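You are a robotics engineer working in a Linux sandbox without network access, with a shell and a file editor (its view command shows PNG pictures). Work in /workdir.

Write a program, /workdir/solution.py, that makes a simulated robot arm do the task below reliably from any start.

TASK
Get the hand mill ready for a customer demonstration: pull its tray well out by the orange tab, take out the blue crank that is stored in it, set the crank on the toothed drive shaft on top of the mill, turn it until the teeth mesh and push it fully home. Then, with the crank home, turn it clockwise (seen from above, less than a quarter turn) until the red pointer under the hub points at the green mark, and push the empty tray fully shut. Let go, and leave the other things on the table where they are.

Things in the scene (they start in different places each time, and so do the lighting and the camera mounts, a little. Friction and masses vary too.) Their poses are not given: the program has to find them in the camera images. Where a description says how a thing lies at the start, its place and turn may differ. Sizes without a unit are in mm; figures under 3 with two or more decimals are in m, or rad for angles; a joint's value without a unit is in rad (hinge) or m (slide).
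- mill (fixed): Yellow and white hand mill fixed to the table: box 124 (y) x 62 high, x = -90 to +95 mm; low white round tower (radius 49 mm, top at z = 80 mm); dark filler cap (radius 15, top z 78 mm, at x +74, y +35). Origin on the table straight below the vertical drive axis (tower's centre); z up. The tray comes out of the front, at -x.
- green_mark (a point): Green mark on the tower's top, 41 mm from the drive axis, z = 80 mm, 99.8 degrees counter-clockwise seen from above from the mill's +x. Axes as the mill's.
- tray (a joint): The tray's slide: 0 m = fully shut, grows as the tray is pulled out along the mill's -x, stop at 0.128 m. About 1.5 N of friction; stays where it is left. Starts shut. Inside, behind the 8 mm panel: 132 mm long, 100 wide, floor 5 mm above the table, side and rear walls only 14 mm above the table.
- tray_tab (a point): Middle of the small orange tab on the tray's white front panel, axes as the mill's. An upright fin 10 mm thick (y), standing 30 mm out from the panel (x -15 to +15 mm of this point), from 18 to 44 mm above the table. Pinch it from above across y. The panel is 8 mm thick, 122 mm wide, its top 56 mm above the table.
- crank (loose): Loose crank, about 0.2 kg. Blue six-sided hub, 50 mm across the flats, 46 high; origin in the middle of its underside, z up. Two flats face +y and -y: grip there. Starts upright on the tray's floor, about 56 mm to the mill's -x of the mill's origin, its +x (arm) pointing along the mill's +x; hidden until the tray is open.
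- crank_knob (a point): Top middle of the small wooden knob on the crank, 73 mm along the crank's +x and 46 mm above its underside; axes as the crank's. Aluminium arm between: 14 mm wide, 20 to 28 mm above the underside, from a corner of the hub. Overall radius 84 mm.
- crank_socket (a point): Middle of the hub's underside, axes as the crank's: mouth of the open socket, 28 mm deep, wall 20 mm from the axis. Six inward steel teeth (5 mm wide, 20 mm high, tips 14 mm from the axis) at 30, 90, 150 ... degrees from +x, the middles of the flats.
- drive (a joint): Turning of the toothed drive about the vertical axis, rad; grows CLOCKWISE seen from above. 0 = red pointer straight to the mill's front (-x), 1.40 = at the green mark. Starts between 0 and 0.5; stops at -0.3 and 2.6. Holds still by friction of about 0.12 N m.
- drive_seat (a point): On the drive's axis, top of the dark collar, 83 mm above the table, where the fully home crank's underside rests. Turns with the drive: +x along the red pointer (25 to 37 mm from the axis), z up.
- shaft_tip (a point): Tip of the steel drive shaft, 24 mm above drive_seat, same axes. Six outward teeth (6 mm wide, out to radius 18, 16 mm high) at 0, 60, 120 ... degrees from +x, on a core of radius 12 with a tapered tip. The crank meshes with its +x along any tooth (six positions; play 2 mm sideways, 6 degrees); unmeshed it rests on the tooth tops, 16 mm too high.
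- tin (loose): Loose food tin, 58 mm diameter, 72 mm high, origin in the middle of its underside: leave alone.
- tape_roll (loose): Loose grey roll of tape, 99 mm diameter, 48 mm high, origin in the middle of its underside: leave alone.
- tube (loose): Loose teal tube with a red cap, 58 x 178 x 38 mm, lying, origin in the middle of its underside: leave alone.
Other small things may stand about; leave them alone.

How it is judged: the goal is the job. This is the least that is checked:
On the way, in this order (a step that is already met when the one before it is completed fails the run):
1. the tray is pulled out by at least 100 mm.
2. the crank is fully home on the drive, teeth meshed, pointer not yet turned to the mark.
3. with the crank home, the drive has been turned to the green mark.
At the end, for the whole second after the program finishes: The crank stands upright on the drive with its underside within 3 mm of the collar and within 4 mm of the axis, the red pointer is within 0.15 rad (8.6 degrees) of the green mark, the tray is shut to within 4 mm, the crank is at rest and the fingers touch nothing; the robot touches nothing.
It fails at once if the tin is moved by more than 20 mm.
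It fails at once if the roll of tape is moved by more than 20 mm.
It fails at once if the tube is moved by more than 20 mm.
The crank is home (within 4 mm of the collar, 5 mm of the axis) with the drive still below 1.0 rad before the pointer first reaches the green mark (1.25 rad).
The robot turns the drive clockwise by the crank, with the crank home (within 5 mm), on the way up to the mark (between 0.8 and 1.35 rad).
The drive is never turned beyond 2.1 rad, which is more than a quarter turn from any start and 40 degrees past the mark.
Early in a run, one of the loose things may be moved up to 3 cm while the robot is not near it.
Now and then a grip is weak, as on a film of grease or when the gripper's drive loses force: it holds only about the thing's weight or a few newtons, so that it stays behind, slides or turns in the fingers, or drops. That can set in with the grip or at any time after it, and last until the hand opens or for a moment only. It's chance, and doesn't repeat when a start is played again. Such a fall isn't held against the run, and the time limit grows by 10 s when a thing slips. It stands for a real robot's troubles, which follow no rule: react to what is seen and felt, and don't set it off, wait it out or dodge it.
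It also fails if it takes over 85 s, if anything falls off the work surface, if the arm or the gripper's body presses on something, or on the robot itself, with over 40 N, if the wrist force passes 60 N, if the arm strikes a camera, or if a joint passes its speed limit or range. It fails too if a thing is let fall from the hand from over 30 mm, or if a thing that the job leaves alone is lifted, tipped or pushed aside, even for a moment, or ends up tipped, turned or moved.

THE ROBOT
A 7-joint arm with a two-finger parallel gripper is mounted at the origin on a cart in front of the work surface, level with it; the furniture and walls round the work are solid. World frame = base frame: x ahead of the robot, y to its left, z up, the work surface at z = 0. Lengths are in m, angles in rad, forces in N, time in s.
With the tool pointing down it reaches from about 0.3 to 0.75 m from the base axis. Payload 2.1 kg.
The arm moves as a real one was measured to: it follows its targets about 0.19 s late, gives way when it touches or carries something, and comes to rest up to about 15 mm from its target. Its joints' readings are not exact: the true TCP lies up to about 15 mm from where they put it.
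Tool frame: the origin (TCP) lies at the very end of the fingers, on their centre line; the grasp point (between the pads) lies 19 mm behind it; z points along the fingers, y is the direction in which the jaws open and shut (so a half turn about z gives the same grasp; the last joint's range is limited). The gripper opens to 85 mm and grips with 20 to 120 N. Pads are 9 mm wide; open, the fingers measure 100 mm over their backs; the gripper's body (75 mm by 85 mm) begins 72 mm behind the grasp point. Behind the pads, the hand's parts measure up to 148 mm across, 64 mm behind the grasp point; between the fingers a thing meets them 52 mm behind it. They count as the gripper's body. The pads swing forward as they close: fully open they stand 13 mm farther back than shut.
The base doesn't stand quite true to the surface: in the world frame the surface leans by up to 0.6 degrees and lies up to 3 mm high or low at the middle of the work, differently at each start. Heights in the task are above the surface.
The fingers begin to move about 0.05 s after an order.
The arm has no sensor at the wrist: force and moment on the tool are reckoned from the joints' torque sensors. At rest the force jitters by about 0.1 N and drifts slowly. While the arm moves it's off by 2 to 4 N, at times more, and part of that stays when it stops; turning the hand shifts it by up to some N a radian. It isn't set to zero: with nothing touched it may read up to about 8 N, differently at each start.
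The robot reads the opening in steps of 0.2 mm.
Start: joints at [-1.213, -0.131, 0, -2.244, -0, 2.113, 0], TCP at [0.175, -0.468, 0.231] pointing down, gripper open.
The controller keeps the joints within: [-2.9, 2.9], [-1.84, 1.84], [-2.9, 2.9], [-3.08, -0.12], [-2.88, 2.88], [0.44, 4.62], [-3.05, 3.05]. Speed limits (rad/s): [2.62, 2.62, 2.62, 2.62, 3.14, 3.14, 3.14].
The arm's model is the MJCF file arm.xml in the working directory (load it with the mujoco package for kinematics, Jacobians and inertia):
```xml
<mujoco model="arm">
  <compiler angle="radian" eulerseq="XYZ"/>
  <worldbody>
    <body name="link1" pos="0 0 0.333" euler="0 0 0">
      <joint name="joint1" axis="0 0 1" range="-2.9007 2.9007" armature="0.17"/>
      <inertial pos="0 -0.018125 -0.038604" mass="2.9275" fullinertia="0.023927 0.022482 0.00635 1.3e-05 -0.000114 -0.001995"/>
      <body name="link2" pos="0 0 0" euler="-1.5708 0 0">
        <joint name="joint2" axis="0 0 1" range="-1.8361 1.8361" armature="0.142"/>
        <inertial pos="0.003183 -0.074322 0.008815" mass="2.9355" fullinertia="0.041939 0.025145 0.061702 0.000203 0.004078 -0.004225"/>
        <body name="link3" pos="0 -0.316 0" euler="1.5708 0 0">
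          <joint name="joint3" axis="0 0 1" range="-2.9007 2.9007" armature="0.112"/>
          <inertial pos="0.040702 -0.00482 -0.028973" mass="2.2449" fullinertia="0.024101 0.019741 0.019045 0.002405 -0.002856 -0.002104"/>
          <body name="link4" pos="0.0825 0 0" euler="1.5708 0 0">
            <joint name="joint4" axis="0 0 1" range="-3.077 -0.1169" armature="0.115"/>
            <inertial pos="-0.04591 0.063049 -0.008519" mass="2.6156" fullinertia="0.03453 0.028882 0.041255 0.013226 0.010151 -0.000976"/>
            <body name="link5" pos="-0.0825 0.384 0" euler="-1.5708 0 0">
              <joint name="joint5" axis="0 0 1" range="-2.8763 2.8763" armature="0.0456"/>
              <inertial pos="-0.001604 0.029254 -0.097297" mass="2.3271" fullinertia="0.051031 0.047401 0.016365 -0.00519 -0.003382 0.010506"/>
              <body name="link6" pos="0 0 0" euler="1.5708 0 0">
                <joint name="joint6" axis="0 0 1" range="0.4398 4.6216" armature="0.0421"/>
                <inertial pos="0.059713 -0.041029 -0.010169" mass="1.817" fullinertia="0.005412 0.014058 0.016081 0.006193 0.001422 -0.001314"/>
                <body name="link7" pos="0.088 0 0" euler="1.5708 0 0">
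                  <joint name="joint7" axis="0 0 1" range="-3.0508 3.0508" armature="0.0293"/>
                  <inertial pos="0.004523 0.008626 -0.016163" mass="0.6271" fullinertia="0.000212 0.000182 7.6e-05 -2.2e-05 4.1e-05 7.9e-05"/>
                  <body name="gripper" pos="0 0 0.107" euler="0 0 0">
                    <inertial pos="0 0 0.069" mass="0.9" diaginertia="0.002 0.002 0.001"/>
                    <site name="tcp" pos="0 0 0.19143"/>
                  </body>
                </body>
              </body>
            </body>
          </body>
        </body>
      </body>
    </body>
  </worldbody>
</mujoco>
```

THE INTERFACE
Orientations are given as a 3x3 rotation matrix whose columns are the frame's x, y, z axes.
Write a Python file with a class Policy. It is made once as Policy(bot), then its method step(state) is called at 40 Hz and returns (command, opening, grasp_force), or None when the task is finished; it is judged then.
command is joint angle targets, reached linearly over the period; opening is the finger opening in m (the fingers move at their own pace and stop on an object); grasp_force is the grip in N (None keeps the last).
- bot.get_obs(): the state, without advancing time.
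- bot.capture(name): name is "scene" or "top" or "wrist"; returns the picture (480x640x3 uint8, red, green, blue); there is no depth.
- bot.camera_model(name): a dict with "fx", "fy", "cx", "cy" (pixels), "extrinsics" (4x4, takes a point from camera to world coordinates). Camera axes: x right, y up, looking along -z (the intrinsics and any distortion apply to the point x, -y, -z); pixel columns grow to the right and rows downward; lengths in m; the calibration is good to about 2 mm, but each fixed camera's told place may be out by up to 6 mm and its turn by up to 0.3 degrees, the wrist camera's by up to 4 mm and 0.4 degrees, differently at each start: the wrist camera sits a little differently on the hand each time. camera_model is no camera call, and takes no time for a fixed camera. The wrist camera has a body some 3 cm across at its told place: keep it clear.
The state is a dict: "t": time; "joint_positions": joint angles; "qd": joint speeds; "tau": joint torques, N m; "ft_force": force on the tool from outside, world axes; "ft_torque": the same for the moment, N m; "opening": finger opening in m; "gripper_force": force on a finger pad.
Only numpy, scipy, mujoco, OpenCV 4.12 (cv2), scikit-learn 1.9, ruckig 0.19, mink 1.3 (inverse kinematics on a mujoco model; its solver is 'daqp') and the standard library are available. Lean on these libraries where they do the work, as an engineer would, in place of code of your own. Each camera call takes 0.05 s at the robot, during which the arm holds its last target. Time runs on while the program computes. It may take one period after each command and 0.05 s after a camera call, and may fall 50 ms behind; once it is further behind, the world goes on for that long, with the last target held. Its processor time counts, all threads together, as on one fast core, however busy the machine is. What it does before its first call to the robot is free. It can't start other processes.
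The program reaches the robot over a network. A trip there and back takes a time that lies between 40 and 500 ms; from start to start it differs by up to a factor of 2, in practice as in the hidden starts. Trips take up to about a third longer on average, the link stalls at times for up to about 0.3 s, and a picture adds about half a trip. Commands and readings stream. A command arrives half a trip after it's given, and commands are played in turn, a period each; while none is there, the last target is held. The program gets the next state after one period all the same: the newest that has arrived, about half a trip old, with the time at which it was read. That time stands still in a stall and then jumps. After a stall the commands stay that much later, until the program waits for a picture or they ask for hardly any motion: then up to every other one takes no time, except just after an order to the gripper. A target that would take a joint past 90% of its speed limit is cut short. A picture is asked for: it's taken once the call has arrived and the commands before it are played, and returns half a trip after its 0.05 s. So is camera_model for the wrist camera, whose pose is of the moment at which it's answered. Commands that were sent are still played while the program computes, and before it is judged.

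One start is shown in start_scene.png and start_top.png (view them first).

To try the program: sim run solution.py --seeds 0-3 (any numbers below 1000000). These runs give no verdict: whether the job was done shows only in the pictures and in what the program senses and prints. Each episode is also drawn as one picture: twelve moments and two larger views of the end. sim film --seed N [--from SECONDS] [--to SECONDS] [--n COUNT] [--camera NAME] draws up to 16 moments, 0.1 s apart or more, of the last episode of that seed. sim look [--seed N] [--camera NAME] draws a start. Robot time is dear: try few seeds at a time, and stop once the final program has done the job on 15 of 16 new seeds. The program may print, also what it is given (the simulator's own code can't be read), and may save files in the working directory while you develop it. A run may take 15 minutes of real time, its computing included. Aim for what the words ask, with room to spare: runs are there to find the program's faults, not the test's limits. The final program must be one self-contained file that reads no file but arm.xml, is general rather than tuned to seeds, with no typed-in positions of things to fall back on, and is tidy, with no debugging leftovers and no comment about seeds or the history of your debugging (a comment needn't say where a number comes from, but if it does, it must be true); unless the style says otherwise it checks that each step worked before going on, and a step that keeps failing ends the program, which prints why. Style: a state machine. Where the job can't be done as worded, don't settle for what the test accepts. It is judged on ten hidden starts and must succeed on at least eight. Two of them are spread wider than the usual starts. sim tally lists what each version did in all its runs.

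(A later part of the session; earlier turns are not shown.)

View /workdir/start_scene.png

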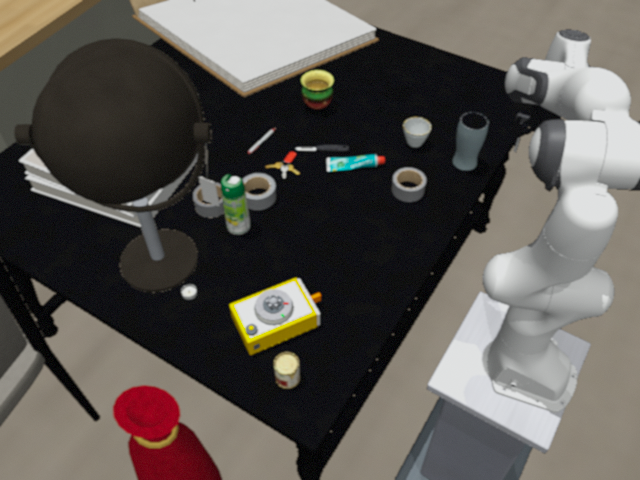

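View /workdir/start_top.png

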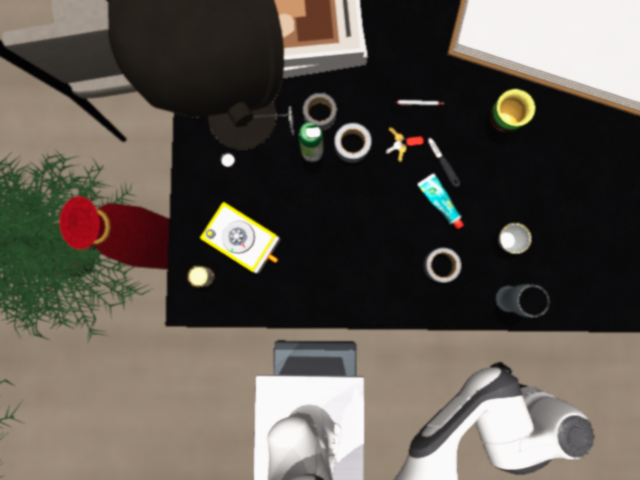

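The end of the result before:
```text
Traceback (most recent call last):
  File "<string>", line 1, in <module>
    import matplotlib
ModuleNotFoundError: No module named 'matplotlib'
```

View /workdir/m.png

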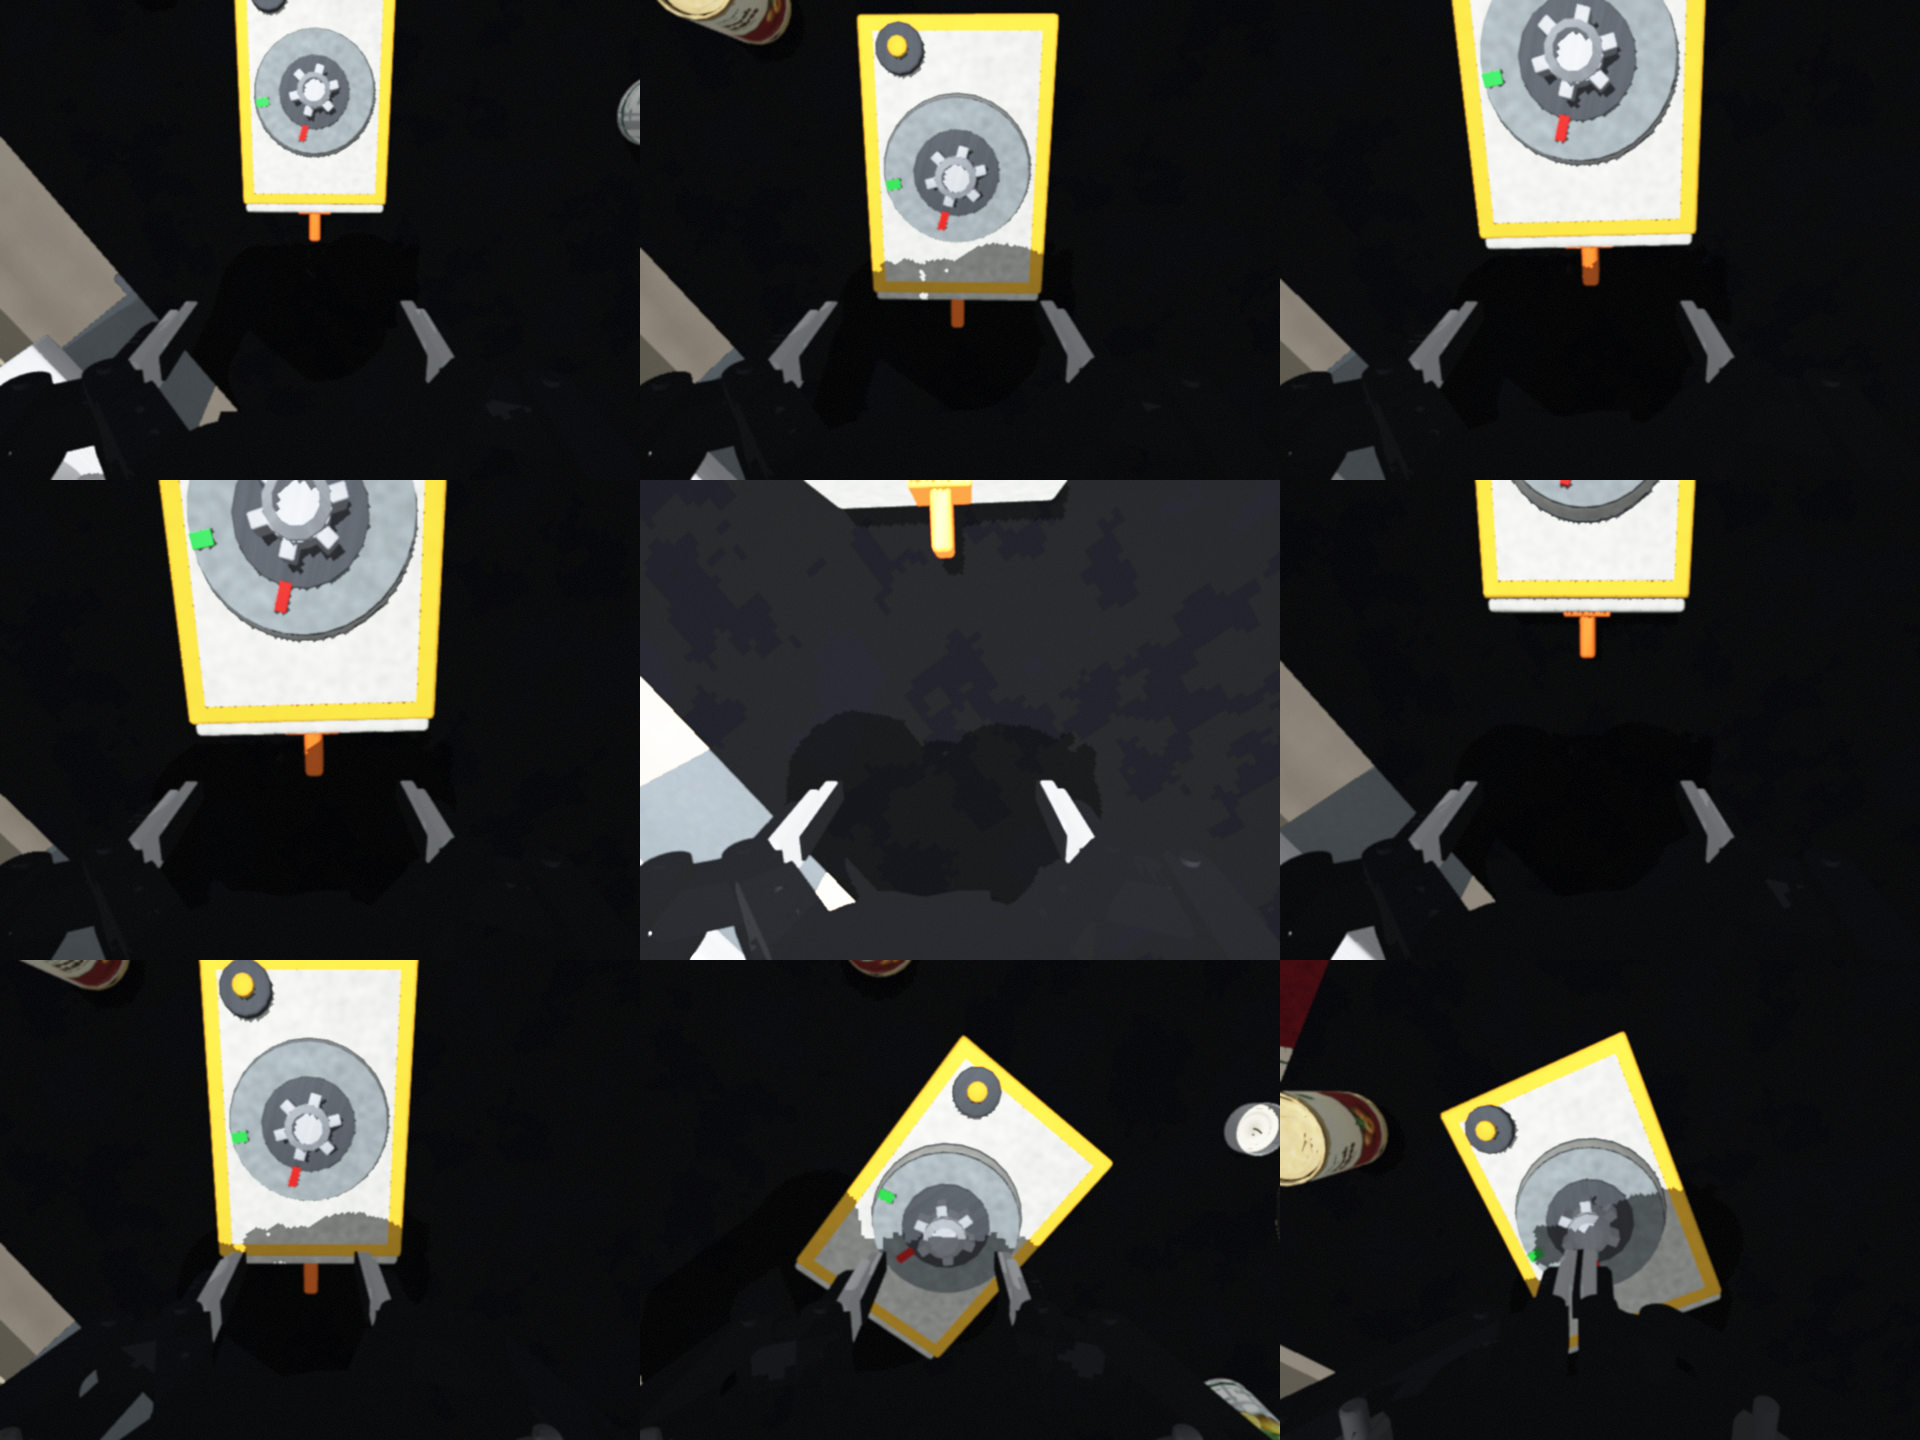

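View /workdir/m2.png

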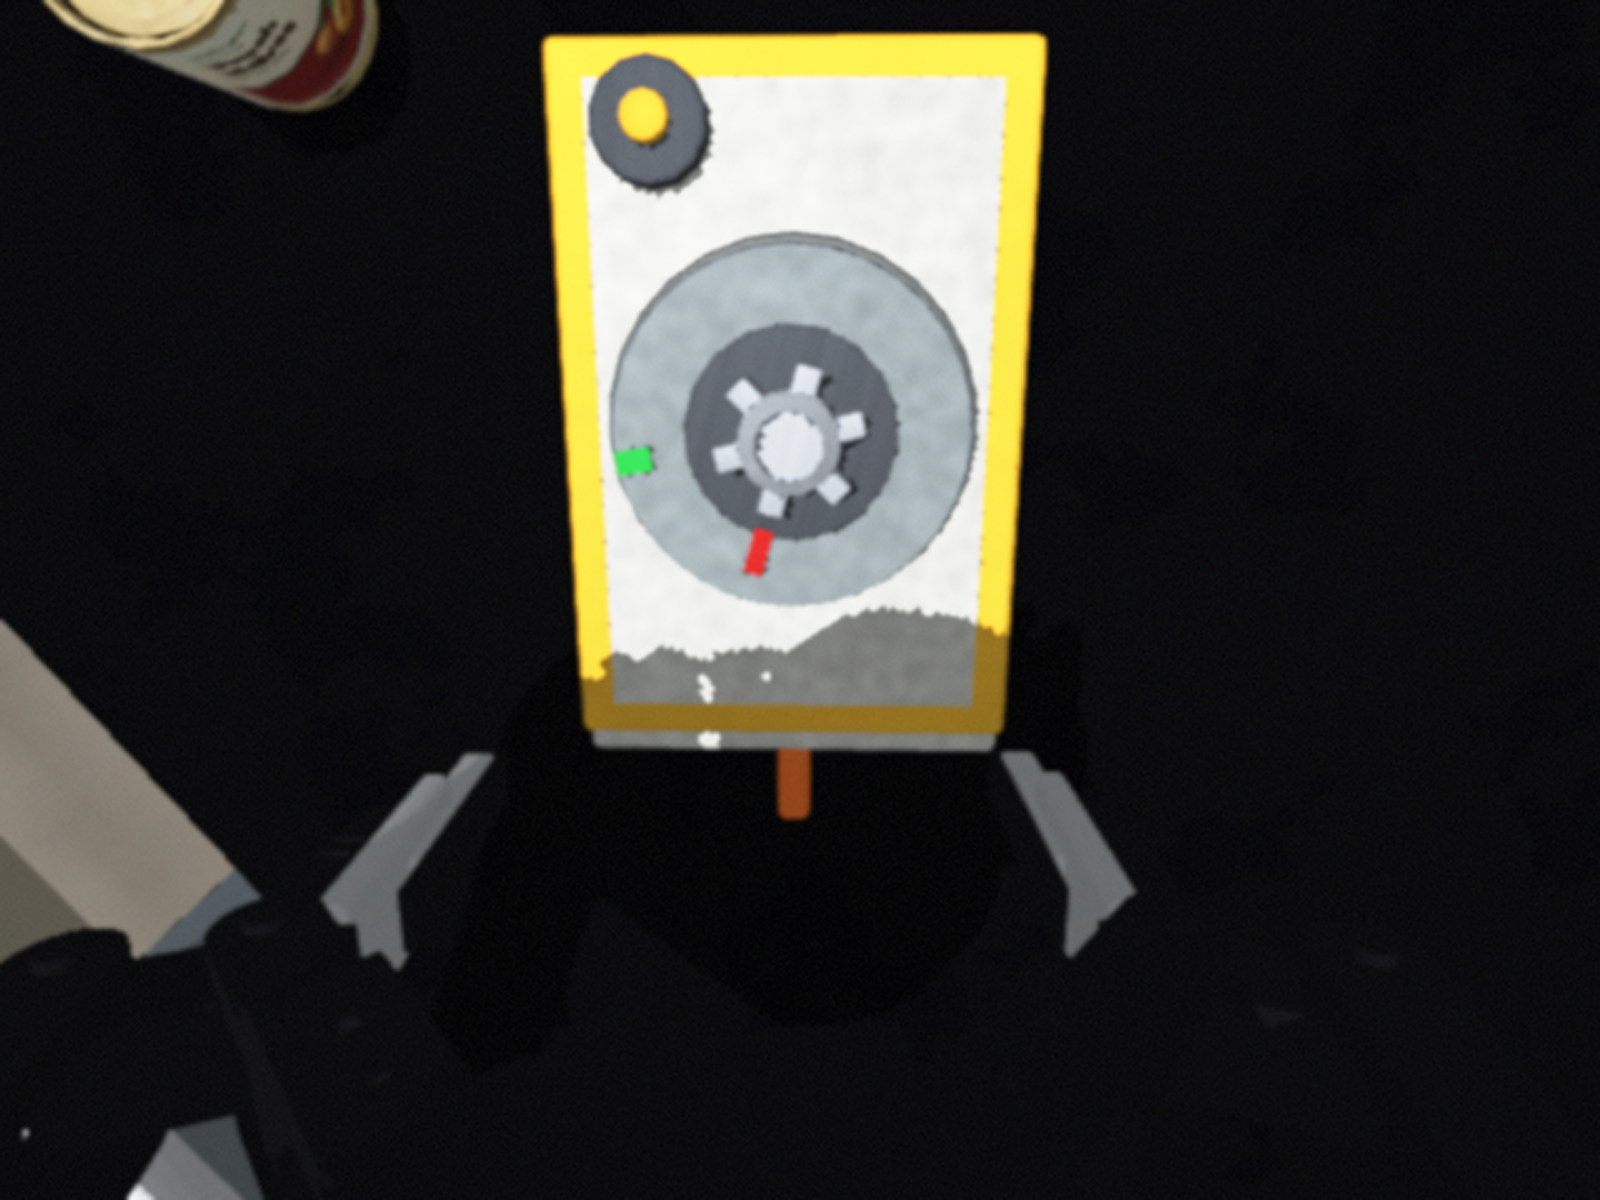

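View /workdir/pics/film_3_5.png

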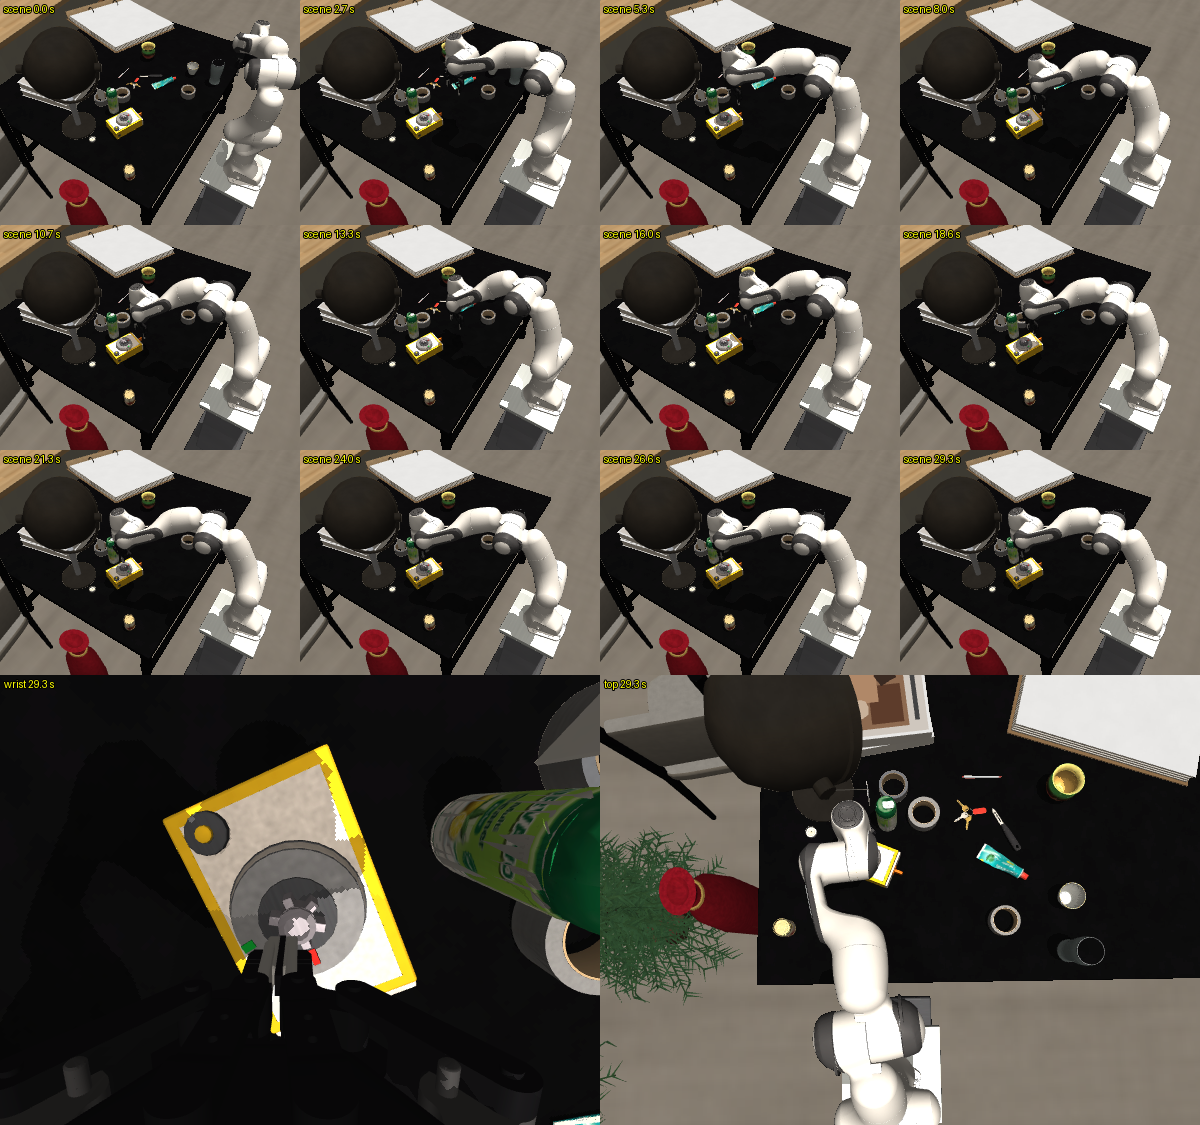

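```bash
cd /workdir; cat > dev/plot.py <<'E'
import numpy as np,cv2
def plot(series,fn='m.png',W=1800,H=170):
    out=[];C=[(200,0,0),(0,0,220),(0,150,0),(0,0,0),(200,0,200)]
    for name,t,ys in series:
        im=np.full((H,W,3),255,np.uint8);ys=np.atleast_2d(ys);lo,hi=np.nanmin(ys),np.nanmax(ys)+1e-9
        X=(t-t[0])/(t[-1]-t[0])*(W-1)
        for s in range(int(np.ceil(t[0])),int(t[-1])+1):
            x=int((s-t[0])/(t[-1]-t[0])*(W-1));cv2.line(im,(x,0),(x,H),(225,225,225));cv2.putText(im,str(s),(x,H-3),0,.35,(90,90,90))
        y0=int(H-5-(0-lo)/(hi-lo)*(H-10));cv2.line(im,(0,y0),(W,y0),(180,180,180))
        for y,c in zip(ys,C): cv2.polylines(im,[np.c_[X,H-5-(y-lo)/(hi-lo)*(H-10)].astype(np.int32)],False,c,1,cv2.LINE_AA)
        cv2.putText(im,f'{name} [{lo:.4f},{hi:.4f}]',(5,14),0,.5,(0,0,0));im[-1]=0;out.append(im)
    cv2.imwrite(fn,np.vstack(out))
E
cat > dev/id.py <<'E'
import pickle,numpy as np,mujoco,sys
sys.path.insert(0,'dev');from plot import plot
np.set_printoptions(precision=2,suppress=True,linewidth=150)
m=mujoco.MjModel.from_xml_path('arm.xml');d=mujoco.MjData(m)
def J(q,back=.19143):
    d.qpos[:]=q;mujoco.mj_forward(m,d);a=np.zeros((3,7));b=a.copy();mujoco.mj_jac(m,d,a,b,d.site_xpos[0]-back*d.site_xmat[0].reshape(3,3)[:,2],m.nbody-1);return np.r_[a,b]
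for f in ('0.577','0.697'):
  log,pics,top=pickle.load(open(f'data/p1_{f}.pkl','rb'))
  t=np.array([l[0]['t'] for l in log]);q=np.array([l[0]['joint_positions'] for l in log]);qc=np.array([l[1] for l in log])
  print({k:v for k,v in pics[0][1].items() if k!='extrinsics'})
  for kx in (400,750):
    for p in pics:
        i=np.searchsorted(t,p[2]['t'])-1;qq=p[2]['joint_positions'];e=qc[i]-qq;j=J(qq)
        print(kx,(np.diag([40,30,50,25,35,25,10])+j.T@np.diag([kx]*3+[15]*3)@j)@e)
  if f=='0.577': plot([(f'j{i+1}',t,[q[:,i],qc[:,i]]) for i in range(7)]+[('F',t,np.array([l[0]['ft_force'] for l in log]).T)],H=190)
E
python dev/id.py
```

View /workdir/m.png

```text
{'fx': 387.35105131004343, 'fy': 387.35105131004343, 'cx': 318.2657456129308, 'cy': 237.61450674065873}
400 [ 0.74  0.01 -0.26  1.59  0.17 -0.02  0.45]
400 [ 0.72 -0.21 -0.18  1.48  0.16  0.76  0.44]
400 [-0.1  -1.9   0.33 -0.46 -0.15  0.93 -0.36]
400 [-0.11 -0.21  0.33  0.04 -0.15  0.97 -0.36]
400 [-0.45 -1.69  0.16 -0.55 -0.15  0.95 -0.36]
400 [ 0.41 -1.13  0.4   1.13  0.18 -0.28  0.45]
400 [ 0.45  0.06  0.41  1.49  0.18 -0.26  0.45]
400 [ 0.83  0.28  0.8   1.46 -0.12 -0.32 -0.35]
400 [ 0.36  0.23  0.35  1.53  0.18 -0.26  0.45]
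400 [-0.31 -1.37 -0.01 -0.34  0.08 -0.14  0.19]
750 [ 1.12 -0.36  0.13  2.5   0.21  0.27  0.45]
750 [ 1.14 -0.48  0.24  2.25  0.18  1.02  0.44]
750 [-0.19 -2.59  0.24 -0.56 -0.15  0.83 -0.36]
750 [-0.19 -0.11  0.24 -0.01 -0.15  0.96 -0.36]
750 [-0.71 -2.16 -0.09 -0.79 -0.15  0.85 -0.36]
750 [ 0.87 -1.98  0.86  1.97  0.19 -0.09  0.45]
750 [ 0.95 -0.3   0.91  2.35  0.2   0.    0.45]
750 [ 1.28  0.01  1.23  2.23 -0.09 -0.06 -0.35]
750 [ 0.82 -0.06  0.79  2.32  0.2   0.01  0.45]
750 [-0.37 -2.11 -0.06 -0.27  0.08 -0.21  0.19]
{'fx': 387.35105131004343, 'fy': 387.35105131004343, 'cx': 318.2657456129308, 'cy': 237.61450674065873}
400 [ 0.44  0.19 -0.28  1.61  0.11 -0.31  0.45]
400 [ 0.31 -0.07 -0.25  1.51  0.11  0.73  0.43]
400 [ 0.23 -0.86  0.57 -0.22 -0.1   0.93 -0.36]
400 [ 0.24 -0.48  0.58  0.17 -0.11  0.92 -0.36]
400 [-0.31 -2.06  0.3  -0.51 -0.12  0.9  -0.36]
400 [-0.2  -1.16 -0.01  1.07  0.17 -0.33  0.45]
400 [-0.2   0.3  -0.1   1.53  0.16 -0.31  0.45]
400 [ 0.44  0.44  0.43  1.47 -0.09 -0.39 -0.35]
400 [-0.04  0.31  0.02  1.59  0.15 -0.27  0.45]
400 [-0.09 -0.46  0.16 -0.07  0.03 -0.19  0.04]
750 [ 0.76 -0.19  0.    2.36  0.14 -0.04  0.45]
750 [ 0.56 -0.29 -0.02  2.17  0.13  0.99  0.43]
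750 [ 0.35 -1.07  0.69 -0.25 -0.09  0.88 -0.36]
750 [ 0.37 -0.58  0.71  0.26 -0.1   0.95 -0.36]
750 [-0.51 -2.92  0.11 -0.49 -0.12  0.81 -0.36]
750 [-0.09 -2.17  0.09  1.86  0.18 -0.16  0.45]
750 [-0.13  0.02 -0.04  2.23  0.16 -0.05  0.45]
750 [ 0.63  0.22  0.6   2.07 -0.07 -0.15 -0.35]
750 [ 0.15  0.02  0.18  2.26  0.17 -0.01  0.45]
750 [-0.07 -0.76  0.18  0.01  0.04 -0.2   0.04]
```

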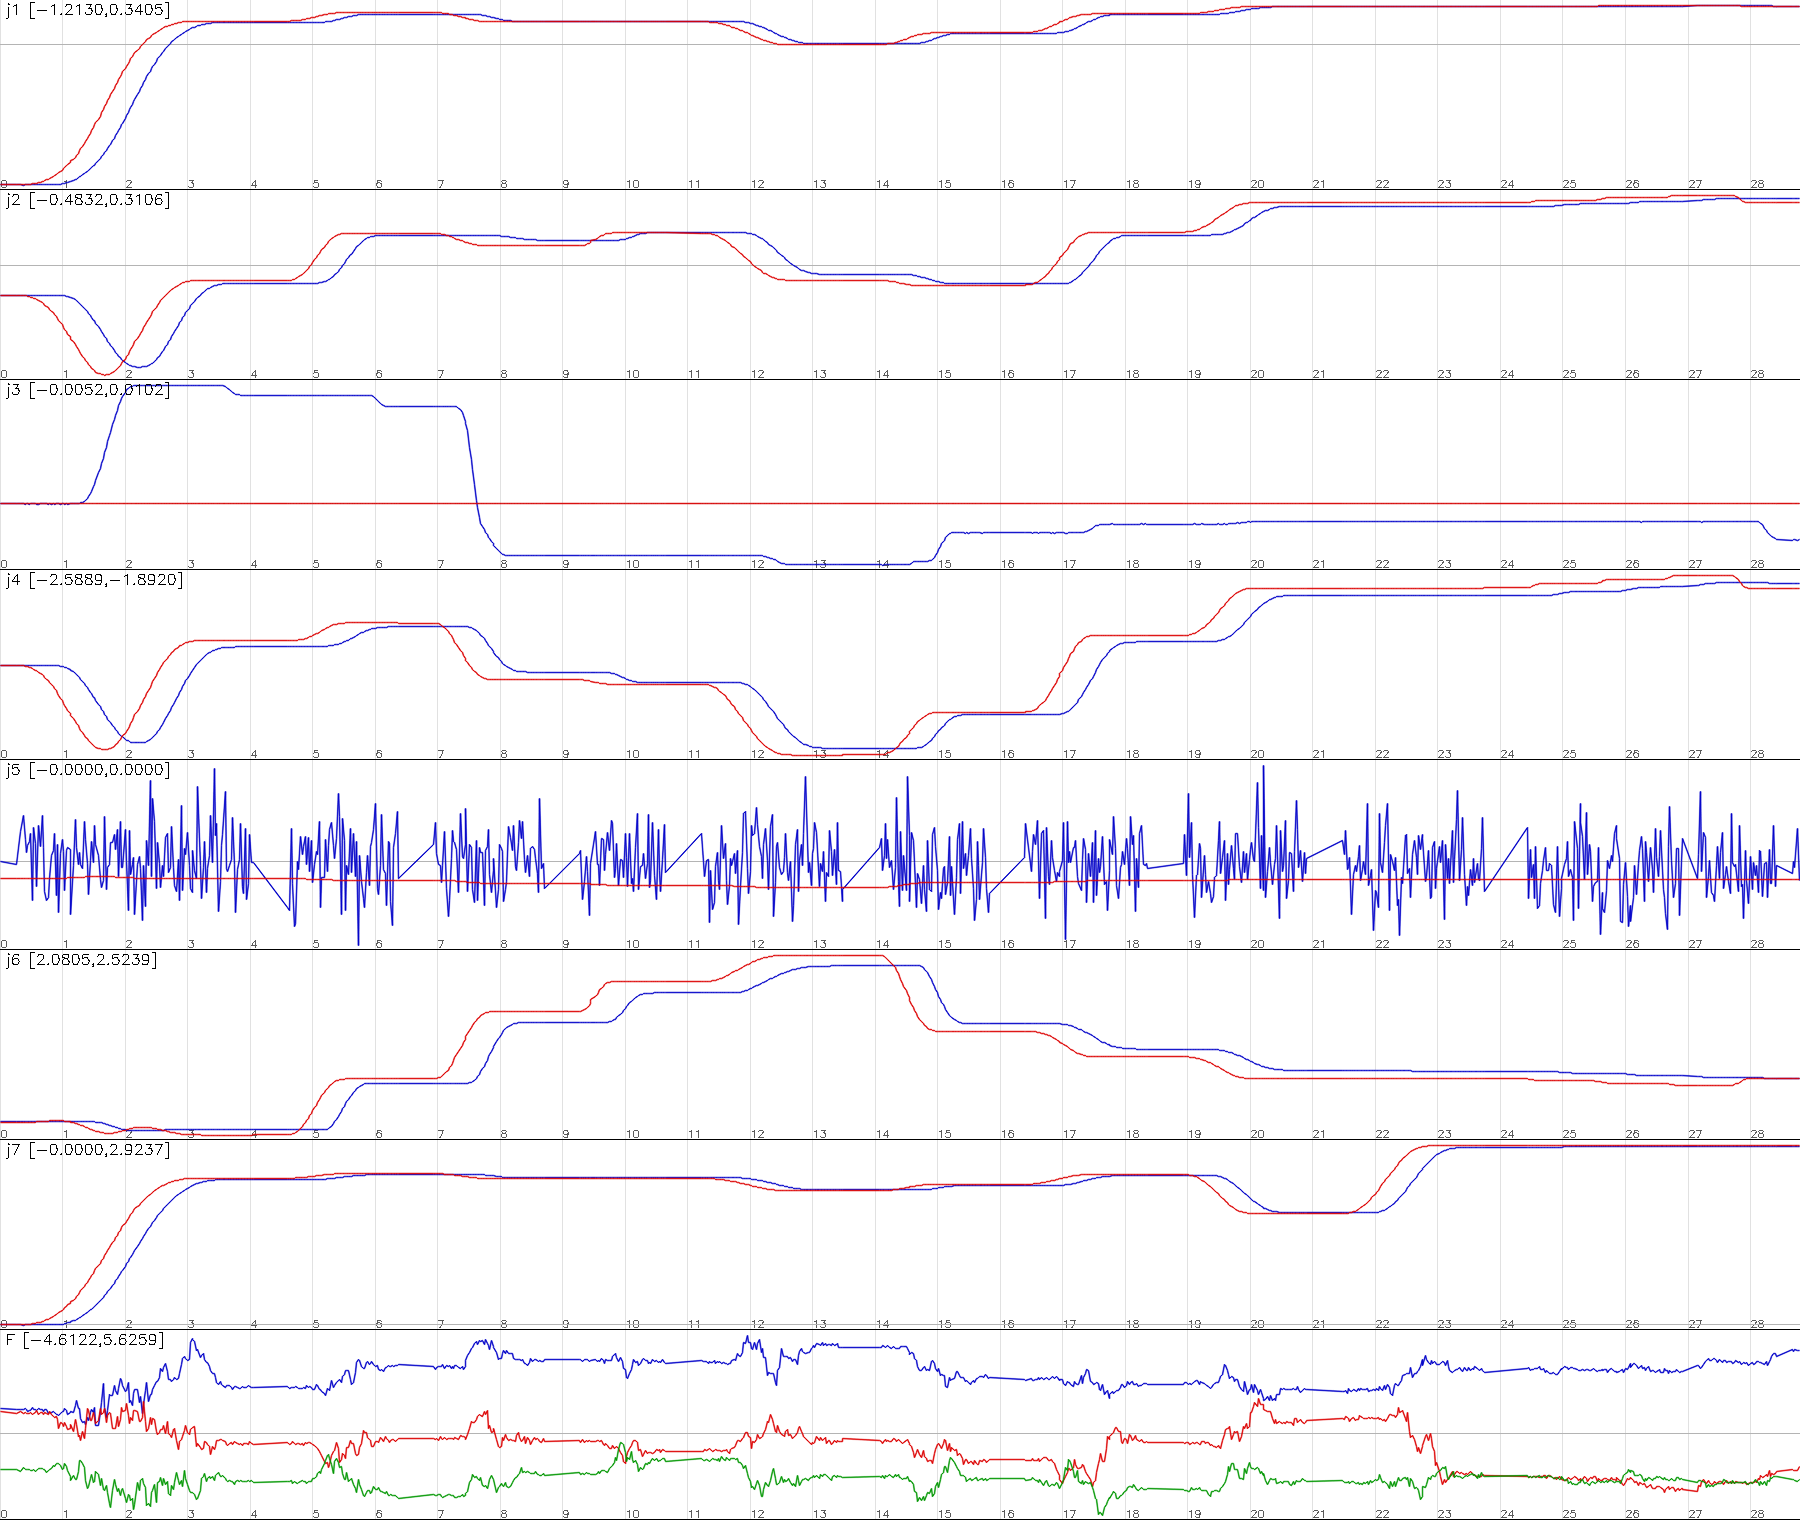

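```bash
cd /workdir; cat > dev/p2.py <<'E'
import numpy as np,pickle
class Policy:
    def __init__(s,bot): s.q=bot.get_obs()['joint_positions'].copy(); s.g=s.run(); s.log=[]; s.ends=[]
    def mv(s,q,T,h):
        q0=s.q;n=int(T*40)
        for i in range(1,n+1):
            u=i/n;s.q=q0+(q-q0)*(u*u*(3-2*u));yield
        for i in range(h): yield
    def run(s):
        yield from s.mv(s.q+np.array([0,-.1,0,0,0,0,0]),.5,0)
        q0=np.array([0,.1,0,-2.05,0,2.15,1.6]);yield from s.mv(q0,2,30)
        r=np.random.default_rng(0);o=np.zeros(7)
        for i in range(22):
            d=r.choice([-1,1],7)*r.uniform(.07,.1,7); d=np.where(abs(o+d)>.11,-d,d); o=o+d
            q1=s.st['joint_positions']
            yield from s.mv(q0+o,.7,36)
            s.ends.append((q1,s.st['joint_positions'],s.q,s.st['qd']))
        pickle.dump((s.log,s.ends),open('data/p2.pkl','wb'))
    def step(s,st):
        s.st=st
        try: next(s.g)
        except StopIteration: return None
        s.log.append((st,s.q));return s.q,.085,40
E
sim run dev/p2.py --seeds 2
cat > dev/id2.py <<'E'
import pickle,numpy as np,mujoco,sys
from scipy.optimize import least_squares
np.set_printoptions(precision=2,suppress=True,linewidth=150)
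m=mujoco.MjModel.from_xml_path('arm.xml');d=mujoco.MjData(m)
def J(q,back=.19143):
    d.qpos[:]=q;mujoco.mj_forward(m,d);a=np.zeros((3,7));b=a.copy();mujoco.mj_jac(m,d,a,b,d.site_xpos[0]-back*d.site_xmat[0].reshape(3,3)[:,2],m.nbody-1);return np.r_[a,b]
log,E=pickle.load(open('data/p2.pkl','rb'))
S=np.array([np.sign(e[1]-e[0]) for e in E])
def tq(p):
    out=[]
    for q1,q,qc,_ in E:
        j=J(q,p[2]);out.append((np.diag([40,30,50,25,35,25,10])+j.T@np.diag([p[0]]*3+[p[1]]*3)@j)@(qc-q))
    return np.array(out)
def res(p): return ((tq(p)-p[3:10]-S*p[10:17])/np.array([3,3,3,2,1,1,.5])).ravel()
r=least_squares(res,np.r_[400,15,.19,np.zeros(7),np.ones(7)],loss='soft_l1',f_scale=.03,x_scale=np.r_[100,5,.05,np.ones(14)]);print(r.x)
T=tq(r.x)
for j in range(7): print(j+1,np.sort(T[S[:,j]>0,j]),np.sort(T[S[:,j]<0,j]))
print()
T=tq([400,15,.19143])
for j in range(7): print(j+1,np.sort(T[S[:,j]>0,j]),np.sort(T[S[:,j]<0,j]))
E
python dev/id2.py
```

```bash
cd /workdir; cat > dev/meas.py <<'E'
import pickle,numpy as np,cv2
from scipy.optimize import least_squares
from scipy.spatial.transform import Rotation as Rot
from scipy.ndimage import map_coordinates
np.set_printoptions(precision=2,suppress=True,linewidth=150)
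def proj(k,P):
    E=k['extrinsics'];c=(P-E[:3,3])@E[:3,:3];return np.stack([k['cx']+k['fx']*c[...,0]/-c[...,2],k['cy']-k['fy']*c[...,1]/-c[...,2]],-1)
def rect(x0,x1,y,z):
    u=np.linspace(.06,.94,30);P=[];N=[]
    for a,b,n in [((x0,-y),(x1,-y),(0,-1)),((x0,y),(x1,y),(0,1)),((x0,-y),(x0,y),(-1,0)),((x1,-y),(x1,y),(1,0))]:
        P+=[np.r_[np.array(a)*(1-t)+np.array(b)*t,z] for t in u];N+=[np.r_[n,0]]*30
    return np.array(P),np.array(N)
def W(p,P): return Rot.from_euler('xyz',p[3:6]).apply(P)+p[:3]
def find(F,k,P,N,r):
    a=proj(k,P);n=proj(k,P+N*.001)-a;n/=np.linalg.norm(n,axis=1)[:,None]
    s=np.arange(-r,r+.1,.25);uv=a[:,None]+s[None,:,None]*n[:,None]
    f=map_coordinates(F,[uv[...,1],uv[...,0]],order=3,mode='nearest');g=f[:,:-4]-f[:,4:];i=g.argmax(1)
    return a+n*s[2:-2][i][:,None],n,(g.max(1)>8)&(a[:,1]>3)
for f,c,a,idx in (('0.577',(.5774,.1954),.958,(1,6,0,2)),('0.697',(.6966,.0739),1.172,(1,6,0,2))):
  log,pics,top=pickle.load(open(f'data/p1_{f}.pkl','rb'))
  p=np.r_[c,0,0,0,a]
  for ii in idx:
    im,k,o,T=pics[ii];x=im.astype(float);F=cv2.GaussianBlur(np.minimum(x[...,0],x[...,1])-x[...,2],(0,0),.8)
    P,N=rect(-.09,.095,.062,.062)
    for r in (25,12,5,3):
        e,n,ok=find(F,k,W(p,P),W(np.r_[0,0,0,p[3:]],N),r)
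        s=least_squares(lambda p:np.r_[(((proj(k,W(p,P))-e)*n).sum(1))[ok],p[3:5]*30],p,loss='cauchy',f_scale=r/8,x_scale=.01);p=s.x
    print(f,ii,p[:3]*1e3,np.degrees(p[3:]),np.median(abs(s.fun)),ok.sum())
    P,N=rect(-.082,.087,.054,.062);e,n,ok=find(F,k,W(p,P),-W(np.r_[0,0,0,p[3:]],N),5)
    E=k['extrinsics'];R=Rot.from_euler('xyz',p[3:]).as_matrix();o=R.T@(E[:3,3]-p[:3])
    def bk(e,z):
        d=np.c_[(e[:,0]-k['cx'])/k['fx'],-(e[:,1]-k['cy'])/k['fy'],-np.ones(len(e))]@E[:3,:3].T@R;return (o+d*((z-o[2])/d[:,2])[:,None])*1e3
    B=bk(e,.062);print('  inner',[round(np.median(B[i*30:i*30+30,ax]),2) for i,ax in enumerate((1,1,0,0))],o*1e3)
    if ii in(1,2):
        g=np.stack(np.meshgrid(np.arange(-.14,.1,.00025),np.arange(.07,-.07,-.00025)),-1)
        out=[]
        for z in (.062,.044,.083):
            uv=proj(k,W(p,np.c_[g.reshape(-1,2),np.full(g.size//2,z)])).reshape(g.shape).astype(np.float32)
            w=cv2.remap(im,uv,None,cv2.INTER_CUBIC)[...,::-1].copy()
            for X in range(0,960,40): cv2.line(w,(X,0),(X,560),(255,120,0),1);cv2.putText(w,str(X//4-140),(X,12),0,.35,(255,255,255))
            out.append(w)
        if f=='0.577': cv2.imwrite(f'o{ii}.png',np.vstack(out))
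cv2.imwrite('m.png',np.hstack([cv2.imread('o1.png'),cv2.imread('o2.png')]))
E
python dev/meas.py
```

View /workdir/m.png

```text
seed 2: ran (39.83 s)
  peaks (forces smoothed over 0.04 s; joint_speed as a share of its limit): {'wrist_N': 2.15, 'joint_speed': 0.37}
seed 2 drawn, picture: /workdir/pics/film_4_2.png
1 run
[21.35 10.33 -0.08 -0.09 -0.28  0.16  0.03  0.11  0.18  0.03 -0.06  0.07  0.07  0.11  1.11  0.59  0.31]
1 [-0.41 -0.37 -0.35 -0.29 -0.2  -0.14 -0.12  0.43  0.43  0.66  0.66] [-0.82 -0.82 -0.63 -0.6  -0.02 -0.02 -0.02  0.17  0.17  0.19  0.19]
2 [-0.5  -0.41 -0.32 -0.28 -0.24 -0.21 -0.21 -0.16  0.19  0.21  0.51] [-1.01 -0.76 -0.76 -0.37 -0.36 -0.34 -0.33 -0.28 -0.23 -0.05 -0.05]
3 [-0.05 -0.01  0.01  0.04  0.17  0.23  0.28  0.8   0.81  1.01  1.07] [-0.71 -0.69 -0.49 -0.46  0.1   0.1   0.11  0.28  0.29  0.31  0.35]
4 [0.07 0.08 0.08 0.1  0.1  0.11 0.13 0.19 0.66 0.72 0.76] [-0.56 -0.54 -0.48 -0.08 -0.07 -0.07 -0.07 -0.06 -0.02  0.01  0.03]
5 [1.17 1.19 1.19 1.2  1.2  1.21 1.24 1.27 1.28 1.28 1.3 ] [-1.07 -1.06 -1.06 -1.04 -1.02 -0.99 -0.98 -0.98 -0.97 -0.96 -0.95]
6 [0.52 0.57 0.72 0.74 0.75 0.76 0.77 0.81 0.82 0.83 0.94] [-0.63 -0.45 -0.43 -0.43 -0.42 -0.42 -0.41 -0.4  -0.39 -0.19 -0.17]
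7 [0.28 0.3  0.31 0.31 0.34 0.34 0.35 0.36 0.39 0.4  0.4 ] [-0.36 -0.34 -0.32 -0.31 -0.3  -0.28 -0.27 -0.22 -0.22 -0.2  -0.18]

1 [-0.7  -0.6  -0.6  -0.59 -0.58 -0.57 -0.29  0.78  0.78  0.8   0.81] [-0.8  -0.77 -0.76 -0.72  0.62  0.67  0.68  0.69  0.69  0.7   0.71]
2 [-1.34 -1.24 -1.   -0.94 -0.92 -0.9  -0.7  -0.69  0.07  0.19  0.25] [-1.95 -1.87 -1.86 -0.73 -0.67 -0.66 -0.64 -0.63 -0.62 -0.4  -0.32]
3 [-0.32 -0.22 -0.2  -0.19 -0.18 -0.18  0.    0.87  0.87  0.88  0.91] [-0.37 -0.34 -0.34 -0.32  0.72  0.78  0.79  0.8   0.81  0.81  0.83]
4 [0.25 0.3  0.38 0.4  0.41 0.45 0.51 0.55 1.45 1.47 1.49] [-0.46 -0.43 -0.37  0.15  0.17  0.27  0.29  0.31  0.35  0.49  0.54]
5 [1.3  1.31 1.31 1.31 1.32 1.32 1.32 1.33 1.33 1.33 1.35] [-1.09 -1.08 -1.08 -1.07 -1.06 -1.06 -1.06 -1.06 -1.05 -1.05 -1.04]
6 [0.82 0.83 0.84 0.85 0.85 0.85 0.86 0.88 0.9  0.9  0.93] [-0.44 -0.43 -0.43 -0.42 -0.39 -0.35 -0.35 -0.34 -0.33 -0.32 -0.28]
7 [0.34 0.35 0.38 0.42 0.43 0.44 0.44 0.44 0.45 0.45 0.47] [-0.4  -0.4  -0.39 -0.37 -0.36 -0.36 -0.35 -0.3  -0.29 -0.24 -0.19]
```

```text
0.577 1 [575.76 187.05  11.63] [-0.59 -0.64 55.74] 0.21408370744988695 120
  inner [np.float64(-52.8), np.float64(52.98), np.float64(-81.6), np.float64(85.75)] [ 27.77  -6.73 327.55]
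0.577 6 [575.42 187.97  11.97] [-0.27 -0.24 55.69] 0.054690479944093456 90
  inner [np.float64(-52.75), np.float64(52.87), np.float64(-81.82), np.float64(85.34)] [ 14.94  -6.02 308.41]
0.577 0 [574.64 186.04  12.14] [-0.02 -0.08 55.54] 0.010949722764453173 82
  inner [np.float64(-52.62), np.float64(52.71), np.float64(-81.56), np.float64(84.01)] [-33.29  -3.02 397.01]
0.577 2 [574.72 188.49  11.13] [-0.29 -0.16 55.79] 0.034057328724312205 69
  inner [np.float64(-52.72), np.float64(53.06), np.float64(-81.56), np.float64(86.45)] [-31.11 -13.07 275.48]
0.697 1 [704.99  68.82   5.87] [-1.08 -0.32 67.63] 0.22271195629380675 120
  inner [np.float64(-52.93), np.float64(52.96), np.float64(-82.0), np.float64(85.85)] [ 21.87   0.06 334.44]
0.697 6 [704.55  69.79   6.28] [-0.53 -0.13 67.64] 0.029199849211333312 87
  inner [np.float64(-52.82), np.float64(52.89), np.float64(-82.0), np.float64(85.44)] [ 11.02   2.67 314.65]
0.697 0 [703.92  67.84   6.84] [-0.1  -0.08 67.44] 0.019073005325011556 82
  inner [np.float64(-52.61), np.float64(52.78), np.float64(-81.56), np.float64(86.15)] [-37.57   4.65 403.09]
0.697 2 [703.71  70.12   5.84] [ 0.04  0.01 67.62] 0.019623961531439114 67
  inner [np.float64(-52.62), np.float64(52.93), np.float64(-81.27), np.float64(85.3)] [-42.52  -3.8  284.32]
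```

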